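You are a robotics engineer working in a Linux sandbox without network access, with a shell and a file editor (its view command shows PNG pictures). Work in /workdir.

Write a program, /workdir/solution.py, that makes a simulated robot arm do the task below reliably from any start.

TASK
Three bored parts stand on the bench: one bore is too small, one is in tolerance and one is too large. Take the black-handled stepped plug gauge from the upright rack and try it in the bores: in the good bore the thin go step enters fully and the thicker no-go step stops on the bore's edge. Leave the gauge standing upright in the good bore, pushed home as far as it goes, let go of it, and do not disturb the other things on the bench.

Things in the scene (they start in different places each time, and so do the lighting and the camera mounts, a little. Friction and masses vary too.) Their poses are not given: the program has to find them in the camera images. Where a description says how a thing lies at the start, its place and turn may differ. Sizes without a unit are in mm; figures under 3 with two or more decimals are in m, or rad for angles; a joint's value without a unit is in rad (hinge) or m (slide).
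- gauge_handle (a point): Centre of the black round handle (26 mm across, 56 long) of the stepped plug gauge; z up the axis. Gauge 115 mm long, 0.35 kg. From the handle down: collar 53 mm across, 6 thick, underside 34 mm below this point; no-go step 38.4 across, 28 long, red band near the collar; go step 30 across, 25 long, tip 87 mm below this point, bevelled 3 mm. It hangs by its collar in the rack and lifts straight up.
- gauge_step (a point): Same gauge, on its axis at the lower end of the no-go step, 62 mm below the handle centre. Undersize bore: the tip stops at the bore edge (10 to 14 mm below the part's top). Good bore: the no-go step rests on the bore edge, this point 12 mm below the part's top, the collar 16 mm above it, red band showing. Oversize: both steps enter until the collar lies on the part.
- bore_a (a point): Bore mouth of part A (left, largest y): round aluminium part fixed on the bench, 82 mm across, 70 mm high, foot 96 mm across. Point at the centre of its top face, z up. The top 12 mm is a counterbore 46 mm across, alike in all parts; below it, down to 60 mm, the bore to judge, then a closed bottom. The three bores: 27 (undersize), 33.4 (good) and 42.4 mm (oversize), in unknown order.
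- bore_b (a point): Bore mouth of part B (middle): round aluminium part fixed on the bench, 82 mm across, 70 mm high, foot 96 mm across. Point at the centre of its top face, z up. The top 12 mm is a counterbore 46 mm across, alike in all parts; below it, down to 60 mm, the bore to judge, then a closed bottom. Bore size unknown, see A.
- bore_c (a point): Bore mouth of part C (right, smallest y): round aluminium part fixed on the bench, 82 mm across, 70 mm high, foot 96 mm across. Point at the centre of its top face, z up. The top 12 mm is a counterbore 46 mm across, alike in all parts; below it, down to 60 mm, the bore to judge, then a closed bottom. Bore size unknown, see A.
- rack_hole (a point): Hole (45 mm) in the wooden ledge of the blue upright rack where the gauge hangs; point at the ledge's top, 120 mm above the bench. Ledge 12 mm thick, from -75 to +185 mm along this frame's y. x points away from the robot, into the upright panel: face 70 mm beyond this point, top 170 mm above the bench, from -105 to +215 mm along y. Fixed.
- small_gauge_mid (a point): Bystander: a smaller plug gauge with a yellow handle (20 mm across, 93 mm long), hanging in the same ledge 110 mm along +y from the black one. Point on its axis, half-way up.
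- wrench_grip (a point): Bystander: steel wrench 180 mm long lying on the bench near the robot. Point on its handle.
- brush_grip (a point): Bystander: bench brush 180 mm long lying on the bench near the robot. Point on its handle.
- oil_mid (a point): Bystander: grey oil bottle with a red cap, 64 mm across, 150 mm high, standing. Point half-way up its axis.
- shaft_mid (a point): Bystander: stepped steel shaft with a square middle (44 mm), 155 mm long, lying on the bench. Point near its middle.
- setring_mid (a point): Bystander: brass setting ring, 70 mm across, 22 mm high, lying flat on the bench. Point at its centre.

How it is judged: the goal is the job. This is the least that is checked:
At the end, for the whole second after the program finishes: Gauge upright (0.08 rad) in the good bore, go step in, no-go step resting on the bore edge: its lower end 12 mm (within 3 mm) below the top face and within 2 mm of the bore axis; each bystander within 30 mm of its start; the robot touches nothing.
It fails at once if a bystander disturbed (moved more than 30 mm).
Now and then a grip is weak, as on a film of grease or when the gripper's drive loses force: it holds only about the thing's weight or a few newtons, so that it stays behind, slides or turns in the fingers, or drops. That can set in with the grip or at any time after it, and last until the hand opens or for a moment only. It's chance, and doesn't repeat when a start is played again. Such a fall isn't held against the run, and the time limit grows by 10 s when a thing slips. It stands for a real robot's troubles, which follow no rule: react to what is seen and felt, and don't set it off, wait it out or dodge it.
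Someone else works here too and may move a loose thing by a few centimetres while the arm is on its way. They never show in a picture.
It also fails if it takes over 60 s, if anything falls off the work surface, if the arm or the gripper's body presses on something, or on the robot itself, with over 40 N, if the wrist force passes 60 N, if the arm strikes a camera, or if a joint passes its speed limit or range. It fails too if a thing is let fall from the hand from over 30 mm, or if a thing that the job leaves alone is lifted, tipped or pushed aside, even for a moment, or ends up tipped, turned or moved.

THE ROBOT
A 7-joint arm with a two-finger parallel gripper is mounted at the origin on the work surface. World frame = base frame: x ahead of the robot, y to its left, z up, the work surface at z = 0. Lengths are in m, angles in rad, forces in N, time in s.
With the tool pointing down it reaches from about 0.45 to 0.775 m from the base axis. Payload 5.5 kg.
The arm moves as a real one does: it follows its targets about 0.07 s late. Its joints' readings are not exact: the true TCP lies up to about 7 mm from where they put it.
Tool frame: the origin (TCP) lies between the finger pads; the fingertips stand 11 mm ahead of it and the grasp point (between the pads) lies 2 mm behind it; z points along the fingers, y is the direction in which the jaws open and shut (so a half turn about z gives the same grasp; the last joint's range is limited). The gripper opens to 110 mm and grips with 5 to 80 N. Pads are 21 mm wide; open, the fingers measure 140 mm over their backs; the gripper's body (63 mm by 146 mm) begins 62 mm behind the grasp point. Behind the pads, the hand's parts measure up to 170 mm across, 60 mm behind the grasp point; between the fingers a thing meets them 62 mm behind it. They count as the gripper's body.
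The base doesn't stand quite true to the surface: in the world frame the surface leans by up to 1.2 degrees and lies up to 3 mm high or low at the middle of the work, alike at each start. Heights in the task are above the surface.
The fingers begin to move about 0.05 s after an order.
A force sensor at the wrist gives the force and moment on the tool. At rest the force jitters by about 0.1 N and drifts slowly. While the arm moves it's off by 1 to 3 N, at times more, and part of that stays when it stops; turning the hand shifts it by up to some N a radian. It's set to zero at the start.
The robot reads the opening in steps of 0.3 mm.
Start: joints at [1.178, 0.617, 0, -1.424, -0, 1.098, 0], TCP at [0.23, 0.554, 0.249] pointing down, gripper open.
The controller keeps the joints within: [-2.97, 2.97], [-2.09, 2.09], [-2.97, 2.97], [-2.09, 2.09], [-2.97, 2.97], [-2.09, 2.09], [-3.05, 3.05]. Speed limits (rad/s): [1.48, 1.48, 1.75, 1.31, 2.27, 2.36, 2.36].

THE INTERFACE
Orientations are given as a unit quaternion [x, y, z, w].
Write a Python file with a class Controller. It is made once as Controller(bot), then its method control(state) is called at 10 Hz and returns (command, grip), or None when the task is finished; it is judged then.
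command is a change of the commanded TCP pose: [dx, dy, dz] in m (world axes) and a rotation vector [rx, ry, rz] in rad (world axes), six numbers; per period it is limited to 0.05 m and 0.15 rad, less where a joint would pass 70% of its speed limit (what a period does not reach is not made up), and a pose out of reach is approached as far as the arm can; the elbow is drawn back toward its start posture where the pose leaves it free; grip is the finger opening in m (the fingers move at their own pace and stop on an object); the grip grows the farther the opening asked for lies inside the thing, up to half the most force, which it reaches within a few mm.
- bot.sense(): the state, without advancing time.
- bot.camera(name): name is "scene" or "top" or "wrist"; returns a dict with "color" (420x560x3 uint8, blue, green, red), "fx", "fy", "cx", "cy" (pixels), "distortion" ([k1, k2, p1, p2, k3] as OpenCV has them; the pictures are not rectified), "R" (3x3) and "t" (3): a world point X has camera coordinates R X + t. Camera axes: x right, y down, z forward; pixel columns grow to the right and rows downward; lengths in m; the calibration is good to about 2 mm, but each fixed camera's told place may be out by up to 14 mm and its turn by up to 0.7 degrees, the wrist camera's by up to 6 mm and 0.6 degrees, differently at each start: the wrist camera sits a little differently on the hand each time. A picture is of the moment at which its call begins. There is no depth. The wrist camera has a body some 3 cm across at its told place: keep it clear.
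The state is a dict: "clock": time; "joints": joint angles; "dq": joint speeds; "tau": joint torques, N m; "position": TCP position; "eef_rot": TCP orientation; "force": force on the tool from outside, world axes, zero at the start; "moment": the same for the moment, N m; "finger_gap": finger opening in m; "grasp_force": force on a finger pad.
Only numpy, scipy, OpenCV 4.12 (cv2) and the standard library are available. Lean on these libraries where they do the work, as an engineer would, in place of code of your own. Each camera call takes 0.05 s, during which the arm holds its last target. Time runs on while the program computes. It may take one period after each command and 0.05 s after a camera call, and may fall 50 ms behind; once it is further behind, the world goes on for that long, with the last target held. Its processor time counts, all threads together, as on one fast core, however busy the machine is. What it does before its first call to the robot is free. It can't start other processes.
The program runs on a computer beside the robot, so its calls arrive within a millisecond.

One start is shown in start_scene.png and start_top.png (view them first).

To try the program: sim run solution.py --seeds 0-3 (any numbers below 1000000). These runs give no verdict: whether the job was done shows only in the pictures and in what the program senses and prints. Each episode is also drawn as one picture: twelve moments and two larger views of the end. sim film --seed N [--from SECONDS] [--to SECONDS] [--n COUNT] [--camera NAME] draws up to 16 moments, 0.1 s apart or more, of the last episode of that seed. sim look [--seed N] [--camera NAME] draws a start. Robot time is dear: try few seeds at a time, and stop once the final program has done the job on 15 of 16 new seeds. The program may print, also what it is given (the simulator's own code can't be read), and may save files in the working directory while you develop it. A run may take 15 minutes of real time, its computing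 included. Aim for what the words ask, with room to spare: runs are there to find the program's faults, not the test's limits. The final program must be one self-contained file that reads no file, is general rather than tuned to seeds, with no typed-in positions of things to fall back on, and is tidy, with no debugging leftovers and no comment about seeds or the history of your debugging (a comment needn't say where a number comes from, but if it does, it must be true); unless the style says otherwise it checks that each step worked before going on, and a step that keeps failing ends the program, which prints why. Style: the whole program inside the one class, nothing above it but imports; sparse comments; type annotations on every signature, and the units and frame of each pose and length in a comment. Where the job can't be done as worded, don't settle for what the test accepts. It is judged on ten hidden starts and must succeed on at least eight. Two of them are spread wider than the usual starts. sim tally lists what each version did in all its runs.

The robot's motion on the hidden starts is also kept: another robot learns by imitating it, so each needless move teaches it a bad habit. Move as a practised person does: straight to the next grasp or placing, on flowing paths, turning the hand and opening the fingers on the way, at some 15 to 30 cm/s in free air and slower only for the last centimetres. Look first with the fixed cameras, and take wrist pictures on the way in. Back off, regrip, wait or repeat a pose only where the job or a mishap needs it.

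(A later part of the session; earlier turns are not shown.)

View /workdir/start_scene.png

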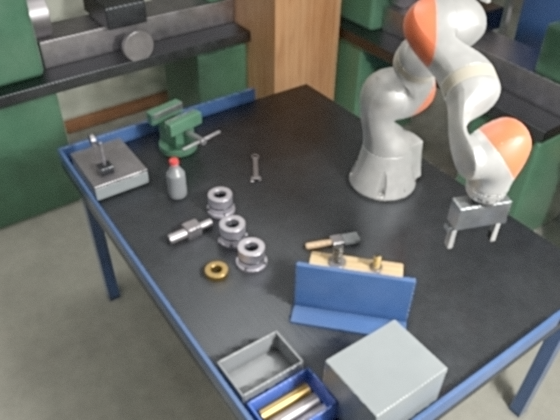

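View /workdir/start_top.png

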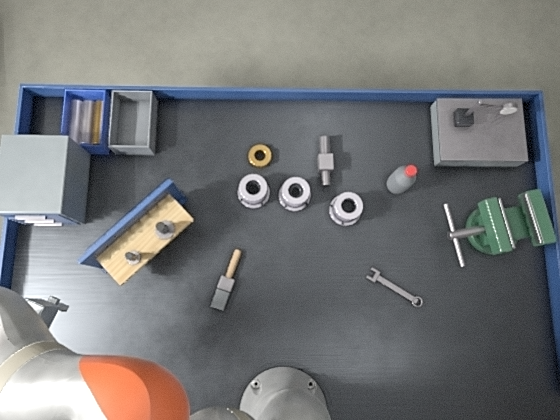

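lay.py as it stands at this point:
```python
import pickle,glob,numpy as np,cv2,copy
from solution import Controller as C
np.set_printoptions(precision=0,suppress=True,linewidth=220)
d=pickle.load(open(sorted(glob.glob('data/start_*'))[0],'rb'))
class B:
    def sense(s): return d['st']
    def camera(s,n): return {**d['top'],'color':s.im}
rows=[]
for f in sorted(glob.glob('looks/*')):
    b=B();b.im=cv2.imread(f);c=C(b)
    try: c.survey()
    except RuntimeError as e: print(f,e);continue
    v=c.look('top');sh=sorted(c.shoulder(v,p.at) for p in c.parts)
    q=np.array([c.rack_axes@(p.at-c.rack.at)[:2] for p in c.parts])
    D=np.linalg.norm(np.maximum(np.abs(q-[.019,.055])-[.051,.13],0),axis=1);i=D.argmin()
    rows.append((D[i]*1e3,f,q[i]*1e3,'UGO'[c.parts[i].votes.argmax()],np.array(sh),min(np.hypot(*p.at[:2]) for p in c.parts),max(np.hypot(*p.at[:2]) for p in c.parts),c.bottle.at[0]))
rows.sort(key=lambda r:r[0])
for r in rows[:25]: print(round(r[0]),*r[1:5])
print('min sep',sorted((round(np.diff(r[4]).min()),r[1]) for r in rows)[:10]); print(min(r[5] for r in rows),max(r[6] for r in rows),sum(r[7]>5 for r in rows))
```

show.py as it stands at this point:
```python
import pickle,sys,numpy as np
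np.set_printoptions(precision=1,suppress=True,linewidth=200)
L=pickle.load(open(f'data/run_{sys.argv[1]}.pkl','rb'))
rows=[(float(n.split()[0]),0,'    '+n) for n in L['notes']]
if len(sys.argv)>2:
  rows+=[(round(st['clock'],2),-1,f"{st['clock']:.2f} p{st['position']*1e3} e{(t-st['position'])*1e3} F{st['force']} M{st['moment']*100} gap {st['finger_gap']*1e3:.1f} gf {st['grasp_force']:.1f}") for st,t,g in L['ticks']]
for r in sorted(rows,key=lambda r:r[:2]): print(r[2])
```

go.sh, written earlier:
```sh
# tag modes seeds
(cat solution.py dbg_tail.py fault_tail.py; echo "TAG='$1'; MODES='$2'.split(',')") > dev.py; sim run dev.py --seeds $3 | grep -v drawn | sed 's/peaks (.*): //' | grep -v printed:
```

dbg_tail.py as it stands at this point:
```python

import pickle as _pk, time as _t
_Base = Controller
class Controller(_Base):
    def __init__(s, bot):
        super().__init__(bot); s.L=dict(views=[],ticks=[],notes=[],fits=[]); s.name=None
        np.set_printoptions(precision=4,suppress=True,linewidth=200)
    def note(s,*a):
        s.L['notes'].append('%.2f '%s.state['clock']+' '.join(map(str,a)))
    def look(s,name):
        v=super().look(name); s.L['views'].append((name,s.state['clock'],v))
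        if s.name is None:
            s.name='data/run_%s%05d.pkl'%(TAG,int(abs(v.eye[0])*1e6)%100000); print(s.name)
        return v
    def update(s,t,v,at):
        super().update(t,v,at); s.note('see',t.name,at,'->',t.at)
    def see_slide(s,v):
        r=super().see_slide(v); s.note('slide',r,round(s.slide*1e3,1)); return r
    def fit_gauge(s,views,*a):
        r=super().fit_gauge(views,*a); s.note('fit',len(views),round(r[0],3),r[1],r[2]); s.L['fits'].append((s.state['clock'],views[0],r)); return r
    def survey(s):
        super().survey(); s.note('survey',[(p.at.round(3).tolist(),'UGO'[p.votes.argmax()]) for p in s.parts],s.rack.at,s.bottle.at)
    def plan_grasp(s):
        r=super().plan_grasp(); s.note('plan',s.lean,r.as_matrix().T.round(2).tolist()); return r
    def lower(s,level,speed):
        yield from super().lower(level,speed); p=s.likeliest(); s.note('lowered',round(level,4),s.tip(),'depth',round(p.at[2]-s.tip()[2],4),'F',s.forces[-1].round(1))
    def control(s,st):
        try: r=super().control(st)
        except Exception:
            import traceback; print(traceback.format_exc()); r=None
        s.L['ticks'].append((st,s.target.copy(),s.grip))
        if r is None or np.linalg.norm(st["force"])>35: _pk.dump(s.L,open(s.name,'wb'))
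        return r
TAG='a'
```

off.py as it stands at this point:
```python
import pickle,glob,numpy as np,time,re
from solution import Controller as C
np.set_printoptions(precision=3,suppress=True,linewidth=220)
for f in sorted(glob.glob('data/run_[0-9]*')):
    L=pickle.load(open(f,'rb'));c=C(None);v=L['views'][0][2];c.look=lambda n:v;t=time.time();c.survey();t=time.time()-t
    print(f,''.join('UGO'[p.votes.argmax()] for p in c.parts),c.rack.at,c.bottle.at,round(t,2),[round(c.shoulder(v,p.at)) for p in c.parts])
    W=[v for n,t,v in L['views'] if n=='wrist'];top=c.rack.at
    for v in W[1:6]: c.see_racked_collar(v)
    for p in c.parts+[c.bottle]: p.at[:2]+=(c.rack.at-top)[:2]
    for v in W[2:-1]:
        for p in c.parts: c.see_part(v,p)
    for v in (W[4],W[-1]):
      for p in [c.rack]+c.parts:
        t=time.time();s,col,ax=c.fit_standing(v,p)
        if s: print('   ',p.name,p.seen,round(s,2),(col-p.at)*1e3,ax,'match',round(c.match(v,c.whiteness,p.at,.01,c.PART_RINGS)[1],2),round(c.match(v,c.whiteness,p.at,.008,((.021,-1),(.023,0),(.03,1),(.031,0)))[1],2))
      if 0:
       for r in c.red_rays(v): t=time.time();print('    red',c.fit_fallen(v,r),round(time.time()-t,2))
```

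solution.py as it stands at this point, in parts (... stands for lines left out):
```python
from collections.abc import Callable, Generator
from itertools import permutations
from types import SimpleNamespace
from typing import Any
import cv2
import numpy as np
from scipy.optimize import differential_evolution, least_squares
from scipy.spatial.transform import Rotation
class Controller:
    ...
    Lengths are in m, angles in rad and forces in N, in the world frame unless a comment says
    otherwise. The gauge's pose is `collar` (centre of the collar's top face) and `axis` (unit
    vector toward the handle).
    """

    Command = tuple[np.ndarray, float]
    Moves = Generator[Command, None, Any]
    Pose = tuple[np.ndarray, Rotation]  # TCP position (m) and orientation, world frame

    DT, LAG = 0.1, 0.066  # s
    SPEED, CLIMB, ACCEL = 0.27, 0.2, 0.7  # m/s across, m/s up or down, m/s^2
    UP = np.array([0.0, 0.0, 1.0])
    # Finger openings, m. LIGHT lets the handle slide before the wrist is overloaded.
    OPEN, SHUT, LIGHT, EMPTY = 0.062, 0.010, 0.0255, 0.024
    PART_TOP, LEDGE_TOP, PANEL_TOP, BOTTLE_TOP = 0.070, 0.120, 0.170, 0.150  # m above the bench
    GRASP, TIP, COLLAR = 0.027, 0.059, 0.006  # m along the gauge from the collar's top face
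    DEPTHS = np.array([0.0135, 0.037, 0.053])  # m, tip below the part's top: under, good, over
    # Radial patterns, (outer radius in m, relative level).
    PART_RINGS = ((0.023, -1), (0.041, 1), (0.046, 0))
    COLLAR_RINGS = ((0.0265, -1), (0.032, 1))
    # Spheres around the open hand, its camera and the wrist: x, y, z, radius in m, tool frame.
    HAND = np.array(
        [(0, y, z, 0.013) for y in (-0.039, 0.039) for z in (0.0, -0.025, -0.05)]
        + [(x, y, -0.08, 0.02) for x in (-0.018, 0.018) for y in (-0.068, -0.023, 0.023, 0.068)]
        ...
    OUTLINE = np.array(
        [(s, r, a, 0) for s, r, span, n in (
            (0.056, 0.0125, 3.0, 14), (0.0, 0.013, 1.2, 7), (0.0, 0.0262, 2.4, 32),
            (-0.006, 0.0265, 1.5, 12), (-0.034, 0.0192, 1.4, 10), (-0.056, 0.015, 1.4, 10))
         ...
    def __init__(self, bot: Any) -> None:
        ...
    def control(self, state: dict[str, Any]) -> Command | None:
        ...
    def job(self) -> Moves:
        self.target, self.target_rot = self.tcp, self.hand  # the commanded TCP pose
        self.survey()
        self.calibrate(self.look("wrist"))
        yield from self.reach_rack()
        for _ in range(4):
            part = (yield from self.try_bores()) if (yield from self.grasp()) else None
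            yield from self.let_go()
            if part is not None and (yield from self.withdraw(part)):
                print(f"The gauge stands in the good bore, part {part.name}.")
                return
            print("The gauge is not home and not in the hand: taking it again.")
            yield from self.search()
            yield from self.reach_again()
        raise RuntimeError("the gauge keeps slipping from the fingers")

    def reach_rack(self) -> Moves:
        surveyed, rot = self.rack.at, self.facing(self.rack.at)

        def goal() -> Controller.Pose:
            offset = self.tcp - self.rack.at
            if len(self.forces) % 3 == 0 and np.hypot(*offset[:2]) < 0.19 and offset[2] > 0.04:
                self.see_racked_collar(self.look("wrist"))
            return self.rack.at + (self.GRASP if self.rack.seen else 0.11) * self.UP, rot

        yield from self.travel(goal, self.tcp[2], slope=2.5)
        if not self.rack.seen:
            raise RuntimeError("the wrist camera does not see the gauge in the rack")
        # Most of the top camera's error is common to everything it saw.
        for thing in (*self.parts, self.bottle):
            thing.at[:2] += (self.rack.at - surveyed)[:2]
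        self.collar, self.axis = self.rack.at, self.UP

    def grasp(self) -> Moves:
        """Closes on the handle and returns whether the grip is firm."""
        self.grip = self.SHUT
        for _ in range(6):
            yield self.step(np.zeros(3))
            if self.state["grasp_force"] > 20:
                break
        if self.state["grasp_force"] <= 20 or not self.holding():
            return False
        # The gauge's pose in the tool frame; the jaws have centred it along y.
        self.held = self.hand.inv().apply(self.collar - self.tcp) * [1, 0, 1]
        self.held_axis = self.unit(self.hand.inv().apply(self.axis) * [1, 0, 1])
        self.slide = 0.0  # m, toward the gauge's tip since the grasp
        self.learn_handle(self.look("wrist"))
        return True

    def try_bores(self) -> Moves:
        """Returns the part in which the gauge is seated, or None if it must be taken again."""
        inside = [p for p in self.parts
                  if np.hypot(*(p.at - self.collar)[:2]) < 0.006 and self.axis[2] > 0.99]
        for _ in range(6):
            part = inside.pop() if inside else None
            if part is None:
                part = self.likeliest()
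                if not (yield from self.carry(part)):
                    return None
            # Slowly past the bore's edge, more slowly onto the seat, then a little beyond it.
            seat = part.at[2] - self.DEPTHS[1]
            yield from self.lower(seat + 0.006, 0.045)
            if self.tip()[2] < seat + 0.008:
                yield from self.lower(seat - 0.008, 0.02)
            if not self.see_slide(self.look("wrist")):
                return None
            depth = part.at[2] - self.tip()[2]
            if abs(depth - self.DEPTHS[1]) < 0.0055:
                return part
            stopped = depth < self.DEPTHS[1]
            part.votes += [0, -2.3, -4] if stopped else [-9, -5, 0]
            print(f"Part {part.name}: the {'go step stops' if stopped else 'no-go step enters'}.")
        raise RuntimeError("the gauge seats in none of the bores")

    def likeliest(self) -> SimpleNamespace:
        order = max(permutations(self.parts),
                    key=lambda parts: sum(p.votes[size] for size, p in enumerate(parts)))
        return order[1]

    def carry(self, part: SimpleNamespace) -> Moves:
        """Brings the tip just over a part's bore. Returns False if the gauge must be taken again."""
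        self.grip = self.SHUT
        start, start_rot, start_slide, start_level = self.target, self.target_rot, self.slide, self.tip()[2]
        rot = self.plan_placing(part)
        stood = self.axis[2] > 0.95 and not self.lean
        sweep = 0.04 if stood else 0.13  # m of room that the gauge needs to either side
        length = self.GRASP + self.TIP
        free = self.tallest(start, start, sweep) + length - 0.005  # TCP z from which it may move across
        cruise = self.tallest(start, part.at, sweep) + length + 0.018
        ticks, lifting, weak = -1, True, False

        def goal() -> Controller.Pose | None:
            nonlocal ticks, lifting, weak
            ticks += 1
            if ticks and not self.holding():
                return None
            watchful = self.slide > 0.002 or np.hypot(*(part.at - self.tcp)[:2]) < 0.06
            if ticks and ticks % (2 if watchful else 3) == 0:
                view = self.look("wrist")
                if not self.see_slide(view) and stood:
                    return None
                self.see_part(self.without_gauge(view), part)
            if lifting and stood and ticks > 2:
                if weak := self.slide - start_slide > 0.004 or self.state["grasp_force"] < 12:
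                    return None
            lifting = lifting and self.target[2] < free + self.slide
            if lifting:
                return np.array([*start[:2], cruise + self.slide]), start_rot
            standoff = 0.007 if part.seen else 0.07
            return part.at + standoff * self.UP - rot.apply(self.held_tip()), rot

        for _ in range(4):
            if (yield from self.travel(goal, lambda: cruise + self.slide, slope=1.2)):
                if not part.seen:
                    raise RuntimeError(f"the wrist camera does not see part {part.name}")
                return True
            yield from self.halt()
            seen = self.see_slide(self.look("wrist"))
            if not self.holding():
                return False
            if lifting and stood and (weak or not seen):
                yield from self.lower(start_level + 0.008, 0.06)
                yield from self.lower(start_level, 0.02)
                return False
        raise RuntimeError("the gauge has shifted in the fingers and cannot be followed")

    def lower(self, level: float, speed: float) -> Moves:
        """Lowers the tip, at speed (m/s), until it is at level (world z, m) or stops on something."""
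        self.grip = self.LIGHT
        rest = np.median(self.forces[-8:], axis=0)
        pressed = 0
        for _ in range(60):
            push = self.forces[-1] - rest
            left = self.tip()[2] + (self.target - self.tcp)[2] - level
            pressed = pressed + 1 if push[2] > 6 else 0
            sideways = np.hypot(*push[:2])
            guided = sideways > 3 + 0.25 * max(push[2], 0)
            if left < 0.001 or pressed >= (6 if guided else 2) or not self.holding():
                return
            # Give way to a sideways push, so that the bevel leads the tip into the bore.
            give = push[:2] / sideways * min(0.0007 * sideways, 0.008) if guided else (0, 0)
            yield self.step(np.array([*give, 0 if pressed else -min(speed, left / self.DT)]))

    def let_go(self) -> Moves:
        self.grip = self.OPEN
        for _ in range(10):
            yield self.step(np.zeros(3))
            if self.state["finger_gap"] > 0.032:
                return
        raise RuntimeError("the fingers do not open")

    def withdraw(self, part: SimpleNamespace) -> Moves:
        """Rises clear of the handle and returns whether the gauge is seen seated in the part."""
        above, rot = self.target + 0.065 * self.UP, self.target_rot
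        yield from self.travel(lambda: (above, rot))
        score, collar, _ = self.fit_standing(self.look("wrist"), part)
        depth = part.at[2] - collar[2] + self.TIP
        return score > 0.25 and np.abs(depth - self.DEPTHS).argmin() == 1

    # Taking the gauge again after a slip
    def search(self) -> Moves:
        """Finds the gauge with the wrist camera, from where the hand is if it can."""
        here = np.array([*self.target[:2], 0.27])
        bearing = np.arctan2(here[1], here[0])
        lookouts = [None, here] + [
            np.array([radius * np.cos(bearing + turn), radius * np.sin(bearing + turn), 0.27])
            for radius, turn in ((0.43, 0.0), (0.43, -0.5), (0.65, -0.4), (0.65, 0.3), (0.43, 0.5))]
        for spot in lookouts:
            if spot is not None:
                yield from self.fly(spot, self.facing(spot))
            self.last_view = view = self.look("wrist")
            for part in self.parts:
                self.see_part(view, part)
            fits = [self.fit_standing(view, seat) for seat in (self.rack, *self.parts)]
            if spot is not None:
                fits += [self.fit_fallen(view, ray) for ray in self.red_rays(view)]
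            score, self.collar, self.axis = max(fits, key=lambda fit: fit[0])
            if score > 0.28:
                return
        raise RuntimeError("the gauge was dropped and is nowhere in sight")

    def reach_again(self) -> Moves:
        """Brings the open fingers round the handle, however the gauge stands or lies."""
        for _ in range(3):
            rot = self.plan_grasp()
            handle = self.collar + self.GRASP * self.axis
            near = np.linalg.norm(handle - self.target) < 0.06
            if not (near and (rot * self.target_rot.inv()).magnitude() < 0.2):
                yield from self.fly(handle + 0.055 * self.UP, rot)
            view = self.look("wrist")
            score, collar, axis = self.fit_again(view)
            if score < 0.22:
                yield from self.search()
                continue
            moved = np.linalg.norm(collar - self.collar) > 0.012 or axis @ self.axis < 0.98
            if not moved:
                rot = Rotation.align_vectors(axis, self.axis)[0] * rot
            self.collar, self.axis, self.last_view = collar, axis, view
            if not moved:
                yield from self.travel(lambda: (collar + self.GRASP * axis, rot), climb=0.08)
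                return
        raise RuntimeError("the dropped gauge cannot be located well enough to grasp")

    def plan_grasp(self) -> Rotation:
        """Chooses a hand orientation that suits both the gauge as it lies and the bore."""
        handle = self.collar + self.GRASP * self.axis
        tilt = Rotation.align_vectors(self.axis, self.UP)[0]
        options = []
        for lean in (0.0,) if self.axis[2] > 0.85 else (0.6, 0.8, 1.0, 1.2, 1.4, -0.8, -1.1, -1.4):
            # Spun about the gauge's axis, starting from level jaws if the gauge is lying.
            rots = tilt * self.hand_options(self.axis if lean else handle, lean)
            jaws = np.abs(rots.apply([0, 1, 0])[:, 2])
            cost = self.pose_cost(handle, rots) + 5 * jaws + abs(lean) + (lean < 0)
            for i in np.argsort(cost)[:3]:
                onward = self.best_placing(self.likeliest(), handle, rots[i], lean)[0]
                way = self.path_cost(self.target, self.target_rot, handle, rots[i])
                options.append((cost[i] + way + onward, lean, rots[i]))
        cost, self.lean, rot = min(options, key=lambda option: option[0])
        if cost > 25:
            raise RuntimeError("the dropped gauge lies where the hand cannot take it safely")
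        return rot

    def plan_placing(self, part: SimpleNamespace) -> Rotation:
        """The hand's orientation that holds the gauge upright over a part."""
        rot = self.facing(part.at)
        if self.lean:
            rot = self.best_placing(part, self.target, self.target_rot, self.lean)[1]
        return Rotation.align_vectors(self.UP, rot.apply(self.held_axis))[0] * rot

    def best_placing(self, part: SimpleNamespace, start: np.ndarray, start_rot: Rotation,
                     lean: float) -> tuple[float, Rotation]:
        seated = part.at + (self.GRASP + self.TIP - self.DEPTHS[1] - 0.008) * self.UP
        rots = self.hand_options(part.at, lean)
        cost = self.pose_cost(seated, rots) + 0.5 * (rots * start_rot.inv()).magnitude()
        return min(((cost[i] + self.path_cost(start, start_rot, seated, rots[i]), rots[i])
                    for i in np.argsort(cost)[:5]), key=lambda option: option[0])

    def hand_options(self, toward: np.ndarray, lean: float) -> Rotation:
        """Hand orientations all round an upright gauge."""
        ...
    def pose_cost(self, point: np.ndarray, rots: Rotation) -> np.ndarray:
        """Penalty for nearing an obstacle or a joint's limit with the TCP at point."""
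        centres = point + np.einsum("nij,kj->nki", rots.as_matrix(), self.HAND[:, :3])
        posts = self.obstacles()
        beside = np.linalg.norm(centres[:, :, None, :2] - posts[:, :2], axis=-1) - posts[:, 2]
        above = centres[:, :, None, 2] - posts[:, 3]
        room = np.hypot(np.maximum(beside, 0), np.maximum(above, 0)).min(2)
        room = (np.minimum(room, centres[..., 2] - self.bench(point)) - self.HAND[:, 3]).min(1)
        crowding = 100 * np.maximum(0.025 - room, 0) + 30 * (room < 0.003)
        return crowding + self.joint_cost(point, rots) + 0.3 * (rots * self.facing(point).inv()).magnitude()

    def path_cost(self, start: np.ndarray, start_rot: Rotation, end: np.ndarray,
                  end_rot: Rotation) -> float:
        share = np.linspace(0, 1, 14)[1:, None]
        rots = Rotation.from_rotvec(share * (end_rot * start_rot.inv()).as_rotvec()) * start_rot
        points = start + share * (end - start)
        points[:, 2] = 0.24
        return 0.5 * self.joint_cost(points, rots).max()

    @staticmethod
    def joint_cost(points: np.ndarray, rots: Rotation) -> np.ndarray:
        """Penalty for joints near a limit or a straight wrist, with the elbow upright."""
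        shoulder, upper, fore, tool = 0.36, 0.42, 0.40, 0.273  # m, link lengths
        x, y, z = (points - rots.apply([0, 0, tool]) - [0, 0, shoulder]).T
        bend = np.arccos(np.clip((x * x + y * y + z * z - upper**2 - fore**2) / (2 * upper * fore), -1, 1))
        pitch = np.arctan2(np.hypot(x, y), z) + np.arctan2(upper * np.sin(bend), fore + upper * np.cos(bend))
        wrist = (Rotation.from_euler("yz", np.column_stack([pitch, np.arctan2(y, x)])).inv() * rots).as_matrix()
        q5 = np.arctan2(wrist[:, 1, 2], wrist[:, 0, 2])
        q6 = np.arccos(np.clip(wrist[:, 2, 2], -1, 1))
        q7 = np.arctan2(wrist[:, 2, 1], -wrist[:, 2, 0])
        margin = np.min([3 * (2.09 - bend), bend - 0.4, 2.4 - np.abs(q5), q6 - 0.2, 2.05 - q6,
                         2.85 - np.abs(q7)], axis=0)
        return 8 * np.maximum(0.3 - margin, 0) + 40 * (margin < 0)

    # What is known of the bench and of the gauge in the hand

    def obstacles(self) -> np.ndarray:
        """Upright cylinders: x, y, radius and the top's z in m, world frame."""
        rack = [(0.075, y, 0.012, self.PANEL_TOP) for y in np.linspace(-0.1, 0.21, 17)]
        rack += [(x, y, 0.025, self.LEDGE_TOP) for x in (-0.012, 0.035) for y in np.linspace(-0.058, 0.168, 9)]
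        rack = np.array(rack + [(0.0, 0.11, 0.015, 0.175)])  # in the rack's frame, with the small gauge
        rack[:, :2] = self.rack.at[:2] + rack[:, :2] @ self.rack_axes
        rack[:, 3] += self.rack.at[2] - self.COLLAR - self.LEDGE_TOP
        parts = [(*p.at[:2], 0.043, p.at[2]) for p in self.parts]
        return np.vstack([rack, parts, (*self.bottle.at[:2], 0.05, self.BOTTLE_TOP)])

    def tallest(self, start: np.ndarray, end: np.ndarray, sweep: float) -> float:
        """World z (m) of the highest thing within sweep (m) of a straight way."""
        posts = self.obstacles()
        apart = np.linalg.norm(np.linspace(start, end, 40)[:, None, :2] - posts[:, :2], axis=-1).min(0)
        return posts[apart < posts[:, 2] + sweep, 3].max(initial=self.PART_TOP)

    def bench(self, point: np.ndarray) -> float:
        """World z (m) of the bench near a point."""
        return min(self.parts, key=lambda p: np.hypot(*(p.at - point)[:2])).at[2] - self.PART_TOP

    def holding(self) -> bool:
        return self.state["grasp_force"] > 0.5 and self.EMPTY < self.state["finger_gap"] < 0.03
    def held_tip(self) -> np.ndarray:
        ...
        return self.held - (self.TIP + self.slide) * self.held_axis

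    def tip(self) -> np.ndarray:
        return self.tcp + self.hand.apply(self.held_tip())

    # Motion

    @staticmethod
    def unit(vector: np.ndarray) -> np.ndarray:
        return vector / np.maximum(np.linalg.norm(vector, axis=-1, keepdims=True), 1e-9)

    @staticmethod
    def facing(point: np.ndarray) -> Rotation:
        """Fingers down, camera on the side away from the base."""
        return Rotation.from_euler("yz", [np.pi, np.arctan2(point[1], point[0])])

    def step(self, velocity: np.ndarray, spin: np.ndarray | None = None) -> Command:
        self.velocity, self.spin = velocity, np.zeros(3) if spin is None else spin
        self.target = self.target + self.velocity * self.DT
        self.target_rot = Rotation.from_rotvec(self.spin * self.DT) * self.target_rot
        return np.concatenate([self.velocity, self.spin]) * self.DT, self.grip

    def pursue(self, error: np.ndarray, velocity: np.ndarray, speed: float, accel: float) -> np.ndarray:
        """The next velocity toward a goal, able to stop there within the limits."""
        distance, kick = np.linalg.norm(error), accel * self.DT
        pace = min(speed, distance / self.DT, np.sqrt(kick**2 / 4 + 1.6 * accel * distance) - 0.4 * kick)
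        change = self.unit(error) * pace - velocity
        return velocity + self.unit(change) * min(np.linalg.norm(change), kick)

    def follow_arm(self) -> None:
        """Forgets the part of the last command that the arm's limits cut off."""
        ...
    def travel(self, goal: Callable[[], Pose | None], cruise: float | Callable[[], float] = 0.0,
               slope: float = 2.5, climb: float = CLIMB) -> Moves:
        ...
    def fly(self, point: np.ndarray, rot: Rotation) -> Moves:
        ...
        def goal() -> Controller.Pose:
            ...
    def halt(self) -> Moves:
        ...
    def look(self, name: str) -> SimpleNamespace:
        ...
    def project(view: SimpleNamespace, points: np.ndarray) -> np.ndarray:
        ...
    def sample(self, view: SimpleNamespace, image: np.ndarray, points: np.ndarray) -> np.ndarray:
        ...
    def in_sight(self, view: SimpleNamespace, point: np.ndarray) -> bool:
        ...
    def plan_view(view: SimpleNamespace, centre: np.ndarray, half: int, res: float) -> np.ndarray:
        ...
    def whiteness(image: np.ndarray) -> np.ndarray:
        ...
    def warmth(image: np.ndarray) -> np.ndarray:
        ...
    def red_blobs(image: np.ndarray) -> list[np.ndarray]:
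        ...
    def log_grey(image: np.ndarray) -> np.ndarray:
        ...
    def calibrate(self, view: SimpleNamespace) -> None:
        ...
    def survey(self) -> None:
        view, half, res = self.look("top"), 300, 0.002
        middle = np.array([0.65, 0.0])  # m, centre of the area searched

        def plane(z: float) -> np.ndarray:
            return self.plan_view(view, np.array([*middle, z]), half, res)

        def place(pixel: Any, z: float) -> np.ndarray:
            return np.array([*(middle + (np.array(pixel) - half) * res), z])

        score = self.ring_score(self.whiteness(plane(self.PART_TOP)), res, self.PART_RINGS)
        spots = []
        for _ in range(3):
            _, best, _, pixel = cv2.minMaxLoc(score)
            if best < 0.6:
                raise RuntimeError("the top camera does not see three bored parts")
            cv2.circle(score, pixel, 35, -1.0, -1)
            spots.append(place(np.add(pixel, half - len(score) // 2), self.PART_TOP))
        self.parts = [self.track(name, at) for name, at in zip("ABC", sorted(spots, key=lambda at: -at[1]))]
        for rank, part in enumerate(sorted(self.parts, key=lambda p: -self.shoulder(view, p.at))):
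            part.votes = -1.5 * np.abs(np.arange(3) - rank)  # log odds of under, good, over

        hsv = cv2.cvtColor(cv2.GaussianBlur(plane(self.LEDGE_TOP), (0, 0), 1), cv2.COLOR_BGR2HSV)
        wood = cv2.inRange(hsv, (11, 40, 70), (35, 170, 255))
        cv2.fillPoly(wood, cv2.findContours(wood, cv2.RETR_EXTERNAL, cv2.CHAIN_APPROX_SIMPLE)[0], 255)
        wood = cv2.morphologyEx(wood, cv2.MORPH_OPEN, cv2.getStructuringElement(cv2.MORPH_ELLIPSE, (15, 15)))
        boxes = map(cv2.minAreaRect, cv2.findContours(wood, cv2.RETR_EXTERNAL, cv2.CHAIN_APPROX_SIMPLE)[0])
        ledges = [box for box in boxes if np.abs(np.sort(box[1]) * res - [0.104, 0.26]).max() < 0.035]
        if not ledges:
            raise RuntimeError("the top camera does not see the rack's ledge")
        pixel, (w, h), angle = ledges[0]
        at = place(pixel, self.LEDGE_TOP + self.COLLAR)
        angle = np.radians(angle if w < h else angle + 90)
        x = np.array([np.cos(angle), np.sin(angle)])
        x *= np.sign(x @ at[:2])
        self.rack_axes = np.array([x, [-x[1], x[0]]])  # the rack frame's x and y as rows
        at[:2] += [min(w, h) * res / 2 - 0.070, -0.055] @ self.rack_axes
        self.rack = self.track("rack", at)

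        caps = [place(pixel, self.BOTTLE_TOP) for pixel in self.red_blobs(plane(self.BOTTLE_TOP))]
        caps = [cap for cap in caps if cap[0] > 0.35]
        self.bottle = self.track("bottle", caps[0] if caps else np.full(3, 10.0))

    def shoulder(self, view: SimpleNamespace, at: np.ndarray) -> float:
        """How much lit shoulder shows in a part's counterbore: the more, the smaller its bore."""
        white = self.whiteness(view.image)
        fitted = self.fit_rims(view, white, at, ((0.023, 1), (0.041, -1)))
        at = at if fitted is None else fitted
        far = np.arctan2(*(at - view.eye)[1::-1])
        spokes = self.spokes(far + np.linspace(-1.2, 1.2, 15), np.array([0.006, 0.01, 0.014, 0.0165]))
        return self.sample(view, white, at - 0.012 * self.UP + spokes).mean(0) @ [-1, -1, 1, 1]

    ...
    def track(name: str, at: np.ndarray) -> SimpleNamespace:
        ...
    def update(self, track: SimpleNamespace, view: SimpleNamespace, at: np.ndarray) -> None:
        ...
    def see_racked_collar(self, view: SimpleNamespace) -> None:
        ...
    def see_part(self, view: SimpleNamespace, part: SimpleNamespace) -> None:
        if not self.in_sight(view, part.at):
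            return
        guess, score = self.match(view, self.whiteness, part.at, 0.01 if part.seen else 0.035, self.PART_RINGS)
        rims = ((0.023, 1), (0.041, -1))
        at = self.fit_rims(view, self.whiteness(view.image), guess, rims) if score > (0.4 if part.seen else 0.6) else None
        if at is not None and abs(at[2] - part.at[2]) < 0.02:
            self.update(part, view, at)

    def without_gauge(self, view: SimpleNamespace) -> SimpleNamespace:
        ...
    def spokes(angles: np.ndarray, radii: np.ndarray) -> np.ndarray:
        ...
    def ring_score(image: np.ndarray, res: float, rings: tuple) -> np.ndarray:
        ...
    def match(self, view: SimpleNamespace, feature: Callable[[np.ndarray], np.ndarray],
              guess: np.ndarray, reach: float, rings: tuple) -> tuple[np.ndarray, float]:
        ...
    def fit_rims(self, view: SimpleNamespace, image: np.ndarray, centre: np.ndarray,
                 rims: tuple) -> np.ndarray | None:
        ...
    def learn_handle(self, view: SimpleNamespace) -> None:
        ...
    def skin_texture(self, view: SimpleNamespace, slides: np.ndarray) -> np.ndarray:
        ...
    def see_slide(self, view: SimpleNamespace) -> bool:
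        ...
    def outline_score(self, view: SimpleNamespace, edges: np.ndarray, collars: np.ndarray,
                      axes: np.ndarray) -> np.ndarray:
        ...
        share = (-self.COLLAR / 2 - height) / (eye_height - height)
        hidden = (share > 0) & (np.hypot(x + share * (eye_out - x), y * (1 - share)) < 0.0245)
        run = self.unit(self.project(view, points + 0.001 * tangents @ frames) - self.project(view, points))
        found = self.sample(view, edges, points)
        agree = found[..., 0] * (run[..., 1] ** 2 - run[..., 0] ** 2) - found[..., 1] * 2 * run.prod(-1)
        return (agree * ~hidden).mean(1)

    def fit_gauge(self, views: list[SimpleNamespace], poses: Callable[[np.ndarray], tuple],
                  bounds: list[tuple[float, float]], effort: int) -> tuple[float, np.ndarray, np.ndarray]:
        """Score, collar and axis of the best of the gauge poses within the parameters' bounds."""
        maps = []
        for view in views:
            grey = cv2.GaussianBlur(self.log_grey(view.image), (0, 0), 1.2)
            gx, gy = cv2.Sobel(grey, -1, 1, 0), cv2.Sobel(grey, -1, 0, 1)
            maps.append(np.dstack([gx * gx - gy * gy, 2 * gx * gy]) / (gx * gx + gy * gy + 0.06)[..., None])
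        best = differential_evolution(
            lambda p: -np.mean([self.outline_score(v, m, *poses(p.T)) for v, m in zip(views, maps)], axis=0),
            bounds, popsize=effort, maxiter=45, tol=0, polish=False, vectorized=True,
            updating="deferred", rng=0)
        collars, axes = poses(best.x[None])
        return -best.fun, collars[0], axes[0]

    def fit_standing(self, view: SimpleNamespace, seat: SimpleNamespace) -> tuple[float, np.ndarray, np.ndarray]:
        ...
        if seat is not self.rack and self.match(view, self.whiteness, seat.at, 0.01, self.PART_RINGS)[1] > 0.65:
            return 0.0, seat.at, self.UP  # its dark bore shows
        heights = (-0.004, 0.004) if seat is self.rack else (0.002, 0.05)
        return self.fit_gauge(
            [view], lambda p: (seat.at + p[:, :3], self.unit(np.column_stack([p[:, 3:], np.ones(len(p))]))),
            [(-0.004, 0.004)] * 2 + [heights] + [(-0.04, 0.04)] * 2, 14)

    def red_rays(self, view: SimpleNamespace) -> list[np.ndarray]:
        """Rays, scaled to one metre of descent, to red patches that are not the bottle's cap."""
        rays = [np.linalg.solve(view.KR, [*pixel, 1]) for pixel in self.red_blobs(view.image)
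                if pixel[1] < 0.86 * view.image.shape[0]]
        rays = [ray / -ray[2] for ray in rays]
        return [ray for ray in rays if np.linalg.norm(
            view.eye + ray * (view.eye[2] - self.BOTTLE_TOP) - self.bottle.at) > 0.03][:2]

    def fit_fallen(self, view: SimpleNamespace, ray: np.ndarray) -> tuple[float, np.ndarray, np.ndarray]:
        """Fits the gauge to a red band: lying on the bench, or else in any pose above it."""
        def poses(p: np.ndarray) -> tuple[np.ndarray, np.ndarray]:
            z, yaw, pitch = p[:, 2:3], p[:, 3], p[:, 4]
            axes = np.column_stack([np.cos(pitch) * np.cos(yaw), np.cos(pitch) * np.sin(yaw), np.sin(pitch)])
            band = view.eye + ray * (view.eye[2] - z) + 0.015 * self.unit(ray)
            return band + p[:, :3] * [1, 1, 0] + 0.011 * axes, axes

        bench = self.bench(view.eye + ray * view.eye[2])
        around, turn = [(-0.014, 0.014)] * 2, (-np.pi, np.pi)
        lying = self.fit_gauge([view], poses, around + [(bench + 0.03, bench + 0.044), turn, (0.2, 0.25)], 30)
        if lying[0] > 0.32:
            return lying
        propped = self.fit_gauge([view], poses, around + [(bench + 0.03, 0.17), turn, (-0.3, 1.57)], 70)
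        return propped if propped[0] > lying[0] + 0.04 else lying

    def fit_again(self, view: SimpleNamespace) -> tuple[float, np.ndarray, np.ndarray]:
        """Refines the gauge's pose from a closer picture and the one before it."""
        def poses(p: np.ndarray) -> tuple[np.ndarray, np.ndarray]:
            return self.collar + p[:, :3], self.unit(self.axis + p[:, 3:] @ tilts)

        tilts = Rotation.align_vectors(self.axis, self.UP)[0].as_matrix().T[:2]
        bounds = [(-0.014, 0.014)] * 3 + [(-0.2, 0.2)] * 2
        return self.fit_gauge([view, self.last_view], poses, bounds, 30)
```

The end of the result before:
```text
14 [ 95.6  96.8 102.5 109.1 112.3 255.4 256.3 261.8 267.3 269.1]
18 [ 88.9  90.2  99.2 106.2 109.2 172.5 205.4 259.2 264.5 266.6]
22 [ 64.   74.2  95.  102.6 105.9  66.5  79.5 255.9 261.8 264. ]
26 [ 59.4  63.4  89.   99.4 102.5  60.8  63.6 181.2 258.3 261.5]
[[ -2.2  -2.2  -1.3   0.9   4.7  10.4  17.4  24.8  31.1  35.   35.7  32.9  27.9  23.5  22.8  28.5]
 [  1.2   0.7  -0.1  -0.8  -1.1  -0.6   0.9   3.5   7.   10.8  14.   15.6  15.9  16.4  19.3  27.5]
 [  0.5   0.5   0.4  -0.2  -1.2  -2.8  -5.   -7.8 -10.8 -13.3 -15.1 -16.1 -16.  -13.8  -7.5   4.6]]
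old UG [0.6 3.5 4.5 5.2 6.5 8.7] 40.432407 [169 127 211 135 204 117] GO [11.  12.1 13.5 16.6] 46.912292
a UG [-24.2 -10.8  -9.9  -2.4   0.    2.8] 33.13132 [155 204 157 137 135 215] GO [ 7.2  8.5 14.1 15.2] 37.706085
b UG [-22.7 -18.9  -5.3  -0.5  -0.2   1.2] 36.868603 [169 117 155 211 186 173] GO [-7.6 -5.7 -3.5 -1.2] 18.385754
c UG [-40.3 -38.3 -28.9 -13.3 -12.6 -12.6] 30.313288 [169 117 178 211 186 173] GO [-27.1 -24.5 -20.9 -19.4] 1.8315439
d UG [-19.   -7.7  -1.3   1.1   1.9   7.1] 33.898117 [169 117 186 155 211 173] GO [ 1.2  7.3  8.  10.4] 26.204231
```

```bash
cd /workdir; python - <<'E'
s=open('solution.py').read()
def rep(a,b):
    global s
    assert s.count(a)==1,a
    s=s.replace(a,b)
def span(a,b,new):
    global s
    i=s.index(a);j=s.index(b,i);s=s[:i]+new+s[j:]
rep("for _ in range(4):\n            part = (yield","for _ in range(5):\n            part = (yield")
rep("The gauge is not home and not in the hand: taking it again.","The gauge is not known to be home: taking it again.")
rep("self.collar, self.axis = self.rack.at, self.UP","self.collar, self.axis, self.seat = self.rack.at, self.UP, self.rack")
span("    def try_bores(","    def likeliest(",'''    def try_bores(self) -> Moves:
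        """Returns the part in which the gauge is seated, or None if it must be taken again."""
        inside = [p for p in self.parts if p is self.seat and self.axis[2] > 0.999]
        for _ in range(6):
            if inside:
                part, tilt = inside.pop(), np.zeros(3)
            else:
                part = self.likeliest()
                tilt = self.tilt_past_ledge(part)
                if not (yield from self.carry(part, tilt)):
                    return None
            yield from self.lower(part.at[2] - self.DEPTHS[1], 0.008, tilt)
            if not self.see_slide(self.look("wrist")):
                return None
            excess = part.at[2] - self.tip()[2] - self.DEPTHS[1]
            if abs(excess) < 0.0055:
                return part
            print(f"Part {part.name}: the {'go step stops' if excess < 0 else 'no-go step enters'}.")
            # A gauge picked up from the bench is less well centred, so its stopping says less.
            part.votes += [0, -2 if self.lean else -3.5, -4] if excess < 0 else [-9, -5, 0]
            if self.slide < -0.009:
                return None  # the fingertips are about to reach the collar
        raise RuntimeError("the gauge seats in none of the bores")

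''')
rep("def carry(self, part: SimpleNamespace) -> Moves:","def carry(self, part: SimpleNamespace, tilt: np.ndarray) -> Moves:")
rep("        rot = self.plan_placing(part)\n","        rot = Rotation.from_rotvec(tilt) * self.plan_placing(part)\n")
rep("        ticks, lifting, weak = -1, True, False\n","""        slope = 4.0 if self.tallest(part.at, part.at, 0.06) > part.at[2] + 0.02 else 1.2
        hover = part.at + 0.07 * self.UP  # where the tip goes until the wrist camera has seen the part
        ticks, lifting, weak = -1, True, False
""")
rep('''            standoff = 0.007 if part.seen else 0.07
            return part.at + standoff * self.UP - rot.apply(self.held_tip()), rot
''','''            return (part.at + 0.007 * self.UP if part.seen else hover) - rot.apply(self.held_tip()), rot
''')
span('''        for _ in range(4):
            if (yield from self.travel(goal, lambda''',"    def let_go(",'''        for _ in range(4):
            if (yield from self.travel(goal, lambda: cruise + self.slide, slope)):
                if part.seen:
                    return True
                hover = hover + rot.apply([0.03, 0, 0]) * [1, 1, 0]
                continue
            yield from self.halt()
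            seen = self.see_slide(self.look("wrist"))
            if not self.holding():
                return False
            if lifting and stood and (weak or not seen):
                yield from self.lower(start_level, 0.0, np.zeros(3))
                return False
        raise RuntimeError(f"the wrist camera cannot follow both the gauge and part {part.name}")

    def lower(self, level: float, beyond: float, tilt: np.ndarray) -> Moves:
        """Lowers the tip until it stops on something or is beyond (m) past level (world z, m).

        The rotation vector tilt is taken out on the last centimetre.
        """
        rest = np.median(self.forces[-8:], axis=0)
        pressed, unrighted = 0, 3
        for _ in range(70):
            left = self.tip()[2] + (self.target - self.tcp)[2] - level
            if left < 0.033 or self.lean or tilt.any():
                self.grip = self.LIGHT
            push = self.forces[-1] - rest
            pressed = pressed + 1 if push[2] > 6 else 0
            sideways = np.hypot(*push[:2])
            guided = sideways > 3 + 0.25 * max(push[2], 0)
            if left < 0.001 - beyond or pressed >= (6 if guided else 2) or not self.holding():
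                return
            speed = min(np.interp(left, [0.004, 0.01, 0.03, 0.045], [0.018, 0.04, 0.04, 0.06]),
                        (left + beyond) / self.DT)
            if pressed or (left < 0.026 and self.state["grasp_force"] > 30):
                speed = -0.01 if push[2] > 35 else 0.0
            # Give way to a sideways push, so that the bevel leads the tip into the bore.
            give = self.unit(push[:2]) * min(0.0007 * sideways, 0.008) * guided
            spin = np.zeros(3)
            if left < 0.009 and unrighted and tilt.any():
                spin, speed, unrighted = -tilt / (3 * self.DT), min(speed, 0.012), unrighted - 1
            yield self.step(np.array([*give, -speed]) + np.cross(spin, self.tcp - self.tip()), spin)

''')
span("            fits = [self.fit_standing(view, seat)","        raise RuntimeError(\"the gauge was dropped",'''            fits = [(*self.fit_standing(view, seat), seat) for seat in (self.rack, *self.parts)]
            if spot is not None:
                fits += [(*self.fit_fallen(view, ray), None) for ray in self.red_rays(view)]
            score, self.collar, self.axis, self.seat = max(fits, key=lambda fit: fit[0])
            if score > self.FOUND:
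                return
''')
span("    def reach_again(","    def plan_grasp(",'''    def reach_again(self) -> Moves:
        """Brings the open fingers round the handle, however the gauge stands or lies."""
        for _ in range(4):
            rot = self.plan_grasp()
            handle = self.collar + self.GRASP * self.axis
            if np.hypot(*(handle - self.target)[:2]) > 0.012 or (rot * self.target_rot.inv()).magnitude() > 0.3:
                yield from self.fly(handle + 0.055 * self.UP, rot)
            view = self.look("wrist")
            score, collar, axis = self.fit_standing(view, self.seat) if self.seat else self.fit_again(view)
            if score < self.FOUND:
                yield from self.search()
                continue
            still = np.linalg.norm(collar - self.collar) < 0.012 and axis @ self.axis > 0.98
            rot = Rotation.align_vectors(axis, self.axis)[0] * rot
            self.collar, self.axis, self.last_view = collar, axis, view
            if still:
                yield from self.travel(lambda: (collar + self.GRASP * axis, rot), climb=0.1)
                return
        raise RuntimeError("the dropped gauge cannot be located well enough to grasp")

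''')
rep("    # Radial patterns","    FOUND = 0.28  # least outline score of a sighting of the gauge\n    # Radial patterns")
span("    def plan_placing(","    def best_placing(",'''    def plan_placing(self, part: SimpleNamespace) -> Rotation:
        """The hand's orientation that holds the gauge upright over a part."""
        rot = self.best_placing(part, self.target, self.target_rot, self.lean)[1]
        return Rotation.align_vectors(self.UP, rot.apply(self.held_axis))[0] * rot

    def tilt_past_ledge(self, part: SimpleNamespace) -> np.ndarray:
        """The rotation vector that leans the collar clear of the ledge, if that is in its way."""
        gaps = self.obstacle_gaps(part.at + 0.001 * np.array([[0, 0, 0], [1, 0, 0], [0, 1, 0]]))[0][:, 0]
        away = self.unit(np.array([*(gaps[1:] - gaps[0]), 0]))
        return np.cross(self.UP, away) * np.clip((0.031 - gaps[0]) / (self.TIP - self.COLLAR), 0, 0.12)

''')
rep("+ 0.5 * (rots * start_rot.inv())","+ 0.25 * (rots * start_rot.inv())")
span("        posts = self.obstacles()\n        beside","        return crowding",'''        beside, tops = self.obstacle_gaps(centres)
        room = np.hypot(beside, np.maximum(centres[..., 2:] - tops, 0)).min(2)
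        room = (np.minimum(room, centres[..., 2] - self.bench(point)) - self.HAND[:, 3]).min(1)
        crowding = 150 * np.maximum(0.015 - room, 0) + 30 * (room < 0.003)
''')
span("    def obstacles(","    def bench(",'''    def obstacle_gaps(self, points: np.ndarray) -> tuple[np.ndarray, np.ndarray]:
        """Level distances (m) from points to each tall thing, the ledge first, and their tops' z."""
        def local(at: np.ndarray) -> np.ndarray:
            return (at - self.rack.at)[..., :2] @ self.rack_axes.T

        # Rounded boxes in the rack's frame: centre x, y, half sizes x, y, radius; top in world z.
        floor = self.rack.at[2] - self.COLLAR - self.LEDGE_TOP
        boxes = np.array([
            (0.0195, 0.055, 0.0505, 0.13, 0, floor + self.LEDGE_TOP),
            (0.077, 0.055, 0.007, 0.16, 0, floor + self.PANEL_TOP),
            (0, 0.11, 0, 0, 0.015, floor + 0.175),  # the small gauge
            (*local(self.bottle.at), 0, 0, 0.05, self.BOTTLE_TOP),
            *((*local(p.at), 0, 0, 0.043, p.at[2]) for p in self.parts)])
        outside = np.maximum(np.abs(local(points)[..., None, :] - boxes[:, :2]) - boxes[:, 2:4], 0)
        return np.maximum(np.linalg.norm(outside, axis=-1) - boxes[:, 4], 0), boxes[:, 5]

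    def tallest(self, start: np.ndarray, end: np.ndarray, sweep: float) -> float:
        """World z (m) of the highest thing within sweep (m) of a straight way."""
        gaps, tops = self.obstacle_gaps(np.linspace(start, end, 40))
        return tops[gaps.min(0) < sweep].max(initial=self.PART_TOP)

''')
span("        hsv = cv2.cvtColor(","        at = place(pixel, self.LEDGE_TOP","        pixel, (w, h), angle = self.ledge_box(plane(self.LEDGE_TOP), res)\n")
rep("        at[:2] += [min(w, h) * res / 2 - 0.070, -0.055] @ self.rack_axes","        at[:2] += [0.031 - min(w, h) * res / 2, 0.075 - max(w, h) * res / 2] @ self.rack_axes")
rep("    def shoulder(",'''    @staticmethod
    def ledge_box(image: np.ndarray, res: float) -> tuple:
        """The rotated rectangle, in pixels of res m, of the patch of wood most like the ledge."""
        def misfit(box: tuple) -> float:
            return np.abs(np.sort(box[1]) * res - [0.102, 0.26]) @ [1.0, 0.5]

        blue, green, red = cv2.split(cv2.GaussianBlur(image, (0, 0), 1).astype(np.float32))
        yellow = (green - blue) * (red > green - 8) * (red - green < 1.5 * (green - blue))
        boxes = []
        for level in (8, 11, 14, 19, 26):
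            wood = (yellow > level).astype(np.uint8)
            cv2.fillPoly(wood, cv2.findContours(wood, cv2.RETR_EXTERNAL, cv2.CHAIN_APPROX_SIMPLE)[0], 1)
            wood = cv2.morphologyEx(wood, cv2.MORPH_OPEN, cv2.getStructuringElement(cv2.MORPH_ELLIPSE, (15, 15)))
            boxes += map(cv2.minAreaRect, cv2.findContours(wood, cv2.RETR_EXTERNAL, cv2.CHAIN_APPROX_SIMPLE)[0])
        if not boxes or misfit(best := min(boxes, key=misfit)) > 0.05:
            raise RuntimeError("the top camera does not see the rack's ledge")
        return best

    def shoulder(''')
rep("if score > (0.4 if part.seen else 0.6) else None","if score > 0.38 else None")
span("    def fit_gauge(","    def red_rays(",'''    def edge_map(self, view: SimpleNamespace) -> np.ndarray:
        """Each pixel's edge direction as a double-angle vector, short where the edge is faint."""
        grey = cv2.GaussianBlur(self.log_grey(view.image), (0, 0), 1.2)
        gx, gy = cv2.Sobel(grey, -1, 1, 0), cv2.Sobel(grey, -1, 0, 1)
        return np.dstack([gx * gx - gy * gy, 2 * gx * gy]) / (gx * gx + gy * gy + 0.06)[..., None]

    def fit_gauge(self, views: list[SimpleNamespace], poses: Callable[[np.ndarray], tuple],
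                  bounds: list[tuple[float, float]], effort: int) -> Fit:
        """The best of the gauge poses within the parameters' bounds, scored in the first view."""
        maps = [self.edge_map(view) for view in views]
        best = differential_evolution(
            lambda p: -sum(self.outline_score(v, m, *poses(p.T)) for v, m in zip(views, maps)),
            bounds, popsize=effort, maxiter=45, tol=0, polish=False, vectorized=True,
            updating="deferred", rng=0)
        collars, axes = poses(best.x[None])
        return self.outline_score(views[0], maps[0], collars, axes)[0], collars[0], axes[0]

    def fit_standing(self, view: SimpleNamespace, seat: SimpleNamespace) -> Fit:
        """Fits the gauge standing in the rack or in a part, upright unless it clearly leans."""
        def upright(p: np.ndarray) -> tuple[np.ndarray, np.ndarray]:
            return seat.at + p, np.tile(self.UP, (len(p), 1))

        def leaning(p: np.ndarray) -> tuple[np.ndarray, np.ndarray]:
            axes = self.unit(np.column_stack([p[:, 3:], np.ones(len(p))]))
            return seat.at + p[:, :3] + 0.05 * axes * [1, 1, 0], axes

        in_rack = seat is self.rack
        if not self.in_sight(view, seat.at):
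            return 0.0, seat.at, self.UP
        if not in_rack and self.match(view, self.whiteness, seat.at, 0.01, self.PART_RINGS)[1] > 0.65:
            return 0.0, seat.at, self.UP  # the empty bore shows
        heights = (-0.002, 0.002) if in_rack else (0.002, 0.05)
        fit = self.fit_gauge([view], upright, [(-0.004, 0.004)] * 2 + [heights], 20)
        if in_rack or fit[0] > 0.36:
            return fit
        tilted = self.fit_gauge([view], leaning, [(-0.009, 0.009)] * 2 + [(0.025, 0.06)] + [(-0.4, 0.4)] * 2, 30)
        return tilted if tilted[0] > fit[0] + 0.07 else fit

''')
rep("def fit_fallen(self, view: SimpleNamespace, ray: np.ndarray) -> tuple[float, np.ndarray, np.ndarray]:","def fit_fallen(self, view: SimpleNamespace, ray: np.ndarray) -> Fit:")
rep("def fit_again(self, view: SimpleNamespace) -> tuple[float, np.ndarray, np.ndarray]:","def fit_again(self, view: SimpleNamespace) -> Fit:")
rep("orientation, world frame\n","orientation, world frame\n    Fit = tuple[float, np.ndarray, np.ndarray]  # outline score, collar (m) and axis, world frame\n")
rep('''        score, collar, _ = self.fit_standing(self.look("wrist"), part)''','''        score, collar, axis = self.fit_standing(self.look("wrist"), part)''')
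rep("return score > 0.25 and np.abs(depth - self.DEPTHS).argmin() == 1","return score > 0.25 and np.abs(depth - self.DEPTHS).argmin() == 1 and axis[2] > 0.995")
open('solution.py','w').write(s)
s=open('dbg_tail.py').read()
rep("def lower(s,level,speed):","def lower(s,level,*a):");rep("super().lower(level,speed)","super().lower(level,*a)");rep("'F',s.forces[-1].round(1))","'F',s.forces[-1].round(1),a)")
open('dbg_tail.py','w').write(s)
E
python lay.py | head -5; python off.py | grep -v data | awk '$3>0.24' | cut -c1-80
```

```text
35 looks/152.png [ -19. -110.] G [-28.  44.  70.]
49 looks/127.png [-81. -40.] U [-18.  13.  17.]
49 looks/190.png [-81. -35.] G [-25.   6.  22.]
50 looks/200.png [ -64. -114.] O [-39.  11.  78.]
52 looks/118.png [ -44. -126.] O [-31.  26.  83.]
Traceback (most recent call last):
  File "/workdir/off.py", line 8, in <module>
    for v in W[1:6]: c.see_racked_collar(v)
                     ~~~~~~~~~~~~~~~~~~~^^^
  File "/workdir/solution.py", line 647, in see_racked_collar
    self.update(self.rack, view, at)
    ~~~~~~~~~~~^^^^^^^^^^^^^^^^^^^^^
  File "/workdir/solution.py", line 633, in update
    motion = view.velocity + np.cross(view.spin, at - view.tcp)
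             ^^^^^^^^^^^^^
AttributeError: 'types.SimpleNamespace' object has no attribute 'velocity'
```

```bash
cd /workdir; sed -i "s/;top=c.rack.at$/;top=c.rack.at\n    for v in W: v.velocity=v.spin=np.zeros(3)/" off.py; python off.py | grep -v data | awk '$3>0.24' | cut -c1-80; bash go.sh d none 25; bash go.sh d none 152; bash go.sh d drop 17;  bash go.sh d under 24; for f in $(ls -tr data/run_d*); do r=${f:9:6}; echo == $r; python show.py $r | grep -v -e 'see ' -e 'True 0.0' -e survey; done
```

```text
    rack 5 0.4 [0.92  1.118 1.999] [0. 0. 1.] match 0.21 0.33
    C 8 0.39 [ 2.853 -0.68  19.797] [0. 0. 1.] match 0.47 0.41
    rack 5 0.38 [-0.822  0.824 -1.956] [0. 0. 1.] match 0.16 0.28
    A 12 0.49 [-0.403  0.592 24.299] [0. 0. 1.] match 0.22 0.26
    rack 5 0.37 [0.978 0.774 1.306] [0. 0. 1.] match 0.25 0.33
    A 12 0.42 [-0.844 -0.525 21.966] [0. 0. 1.] match 0.33 0.29
    rack 5 0.4 [-0.257 -0.519 -1.994] [0. 0. 1.] match 0.36 0.48
    A 10 0.28 [19.833 16.896 25.147] [0.221 0.248 0.943] match 0.58 0.53
    B 8 0.36 [ 0.436  0.64  25.256] [0. 0. 1.] match 0.44 0.41
    rack 5 0.34 [-0.824 -0.973  1.963] [0. 0. 1.] match 0.15 0.28
    C 0 0.29 [ 1.801 26.026 36.854] [0.155 0.365 0.918] match 0.33 0.32
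    rack 5 0.34 [ 1.295 -0.805  1.994] [0. 0. 1.] match 0.25 0.31
    C 7 0.41 [ 0.177  0.444 23.876] [0. 0. 1.] match 0.49 0.43
    rack 5 0.41 [-0.125 -0.633 -0.297] [0. 0. 1.] match 0.12 0.24
    A 7 0.3 [13.735 18.327 26.845] [0.357 0.221 0.907] match 0.39 0.41
    C 7 0.45 [-0.007  0.868 24.312] [0. 0. 1.] match 0.31 0.34
    rack 5 0.34 [-1.628  0.076 -1.994] [0. 0. 1.] match 0.18 0.29
    A 12 0.3 [-8.278 27.337 29.139] [0.014 0.368 0.93 ] match 0.53 0.64
    rack 5 0.28 [-0.969 -0.667 -1.989] [0. 0. 1.] match 0.14 0.27
    rack 5 0.39 [-0.045  0.735  0.003] [0. 0. 1.] match 0.17 0.25
    A 13 0.29 [-11.589 -21.143  26.226] [-0.062 -0.278  0.959] match 0.58 0.65
    rack 5 0.35 [-1.452 -1.091 -1.976] [0. 0. 1.] match 0.16 0.3
    A 14 0.37 [-3.975 -1.228  5.283] [0. 0. 1.] match 0.36 0.23
    rack 5 0.32 [-1.187  0.946 -1.978] [0. 0. 1.] match 0.17 0.28
    B 6 0.44 [ 0.544  2.694 19.081] [0. 0. 1.] match 0.35 0.42
seed 25: ran (9.2 s)
  {'wrist_N': 24.85, 'joint_speed': 0.54}
    data/run_d83079.pkl
    mode none
    The gauge stands in the good bore, part A.
1 run
seed 152: ran (8.9 s)
  {'wrist_N': 20.41, 'joint_speed': 0.55}
    data/run_d85052.pkl
    mode none
    The gauge stands in the good bore, part A.
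1 run
seed 17: ran (32.39 s, 1.39 s of it while the program computed)
  {'wrist_N': 6.11, 'joint_speed': 0.7}
    data/run_d11217.pkl
    mode drop
    The gauge is not known to be home: taking it again.
    Stopped: the gauge was dropped and is nowhere in sight.
1 run
seed 24: ran (12.27 s, 0.17 s of it while the program computed)
  {'wrist_N': 24.25, 'joint_speed': 0.37}
    data/run_d96067.pkl
    mode under
    Part C: the go step stops.
    The gauge stands in the good bore, part B.
1 run
== d83079
    7.10 lowered 0.0303 [0.5434 0.0702 0.0323] depth 0.0351 F [-3.6  4.7 23.1] (0.008, array([ 0.1194, -0.0123,  0.    ]))
    7.10 slide True -0.5
    7.85 fit 1 0.365 [0.541  0.0687 0.087 ] [0. 0. 1.]
== d85052
    6.80 lowered 0.0301 [0.455  0.122  0.0298] depth 0.0373 F [-3.3  0.2 19.6] (0.008, array([ 0.,  0., -0.]))
    6.80 slide True -2.0
    7.55 fit 1 0.447 [0.4553 0.1224 0.0925] [0. 0. 1.]
== d11217
    4.00 fit 1 0.14 [0.5609 0.226  0.1698] [0. 0. 1.]
    4.75 fit 1 0.169 [0.5607 0.2262 0.1695] [0. 0. 1.]
    8.50 fit 1 0.239 [0.5304 0.0988 0.0752] [0. 0. 1.]
    8.50 fit 1 0.323 [0.5554 0.0782 0.103 ] [ 0.3549 -0.2879  0.8895]
    8.50 plan 0.0 [[-0.7, 0.54, 0.46], [0.62, 0.79, 0.01], [-0.35, 0.29, -0.89]]
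    10.39 fit 1 0.031 [0.5611 0.2262 0.1714] [0. 0. 1.]
    12.19 fit 1 0.158 [0.5587 0.2219 0.1684] [0. 0. 1.]
    15.84 fit 1 0.147 [0.5371 0.0968 0.0821] [0. 0. 1.]
    15.84 fit 1 0.206 [0.5455 0.1055 0.0954] [0.1798 0.1103 0.9775]
    15.84 fit 1 0.148 [ 0.4709 -0.1934  0.0764] [0. 0. 1.]
    15.84 fit 1 0.397 [ 0.4963 -0.1858  0.0993] [0.3129 0.0465 0.9486]
    15.84 plan 0.0 [[-0.93, -0.16, 0.32], [-0.17, 0.99, 0.01], [-0.31, -0.05, -0.95]]
    19.02 fit 1 0.213 [ 0.6137 -0.3486  0.0777] [0. 0. 1.]
    19.02 fit 1 0.318 [ 0.599  -0.3273  0.1024] [-0.054   0.2926  0.9547]
    19.02 plan 0.0 [[-0.28, 0.91, -0.3], [0.96, 0.29, -0.03], [0.05, -0.29, -0.95]]
    26.78 fit 1 0.109 [ 0.4694 -0.1932  0.0753] [0. 0. 1.]
    26.78 fit 1 0.12 [ 0.4679 -0.2153  0.099 ] [-0.0261 -0.3151  0.9487]
    29.18 fit 1 0.098 [0.5337 0.0973 0.0718] [0. 0. 1.]
    29.18 fit 1 0.121 [0.5178 0.087  0.1083] [-0.1988 -0.07    0.9775]
    29.18 fit 1 0.177 [ 0.4765 -0.1938  0.099 ] [0. 0. 1.]
    29.18 fit 1 0.264 [ 0.4991 -0.1933  0.1095] [0.3572 0.107  0.9279]
== d96067
    6.89 lowered 0.0335 [ 0.5541 -0.1743  0.0554] depth 0.0151 F [-0.4 -2.  23.4] (0.008, array([ 0., -0.,  0.]))
    6.89 slide True -4.0
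    7.24 slide True -4.0
    7.59 slide True -4.0
    7.84 slide True -4.0
    8.09 slide True -4.0
    8.34 slide True -4.0
    8.59 slide True -4.0
    8.84 slide True -4.0
    10.09 lowered 0.0321 [ 0.4694 -0.0266  0.0331] depth 0.036 F [-1.7 -0.1 23.2] (0.008, array([ 0., -0.,  0.]))
    10.09 slide True -7.0
    10.84 fit 1 0.451 [ 0.468  -0.0262  0.0938] [0. 0. 1.]
```

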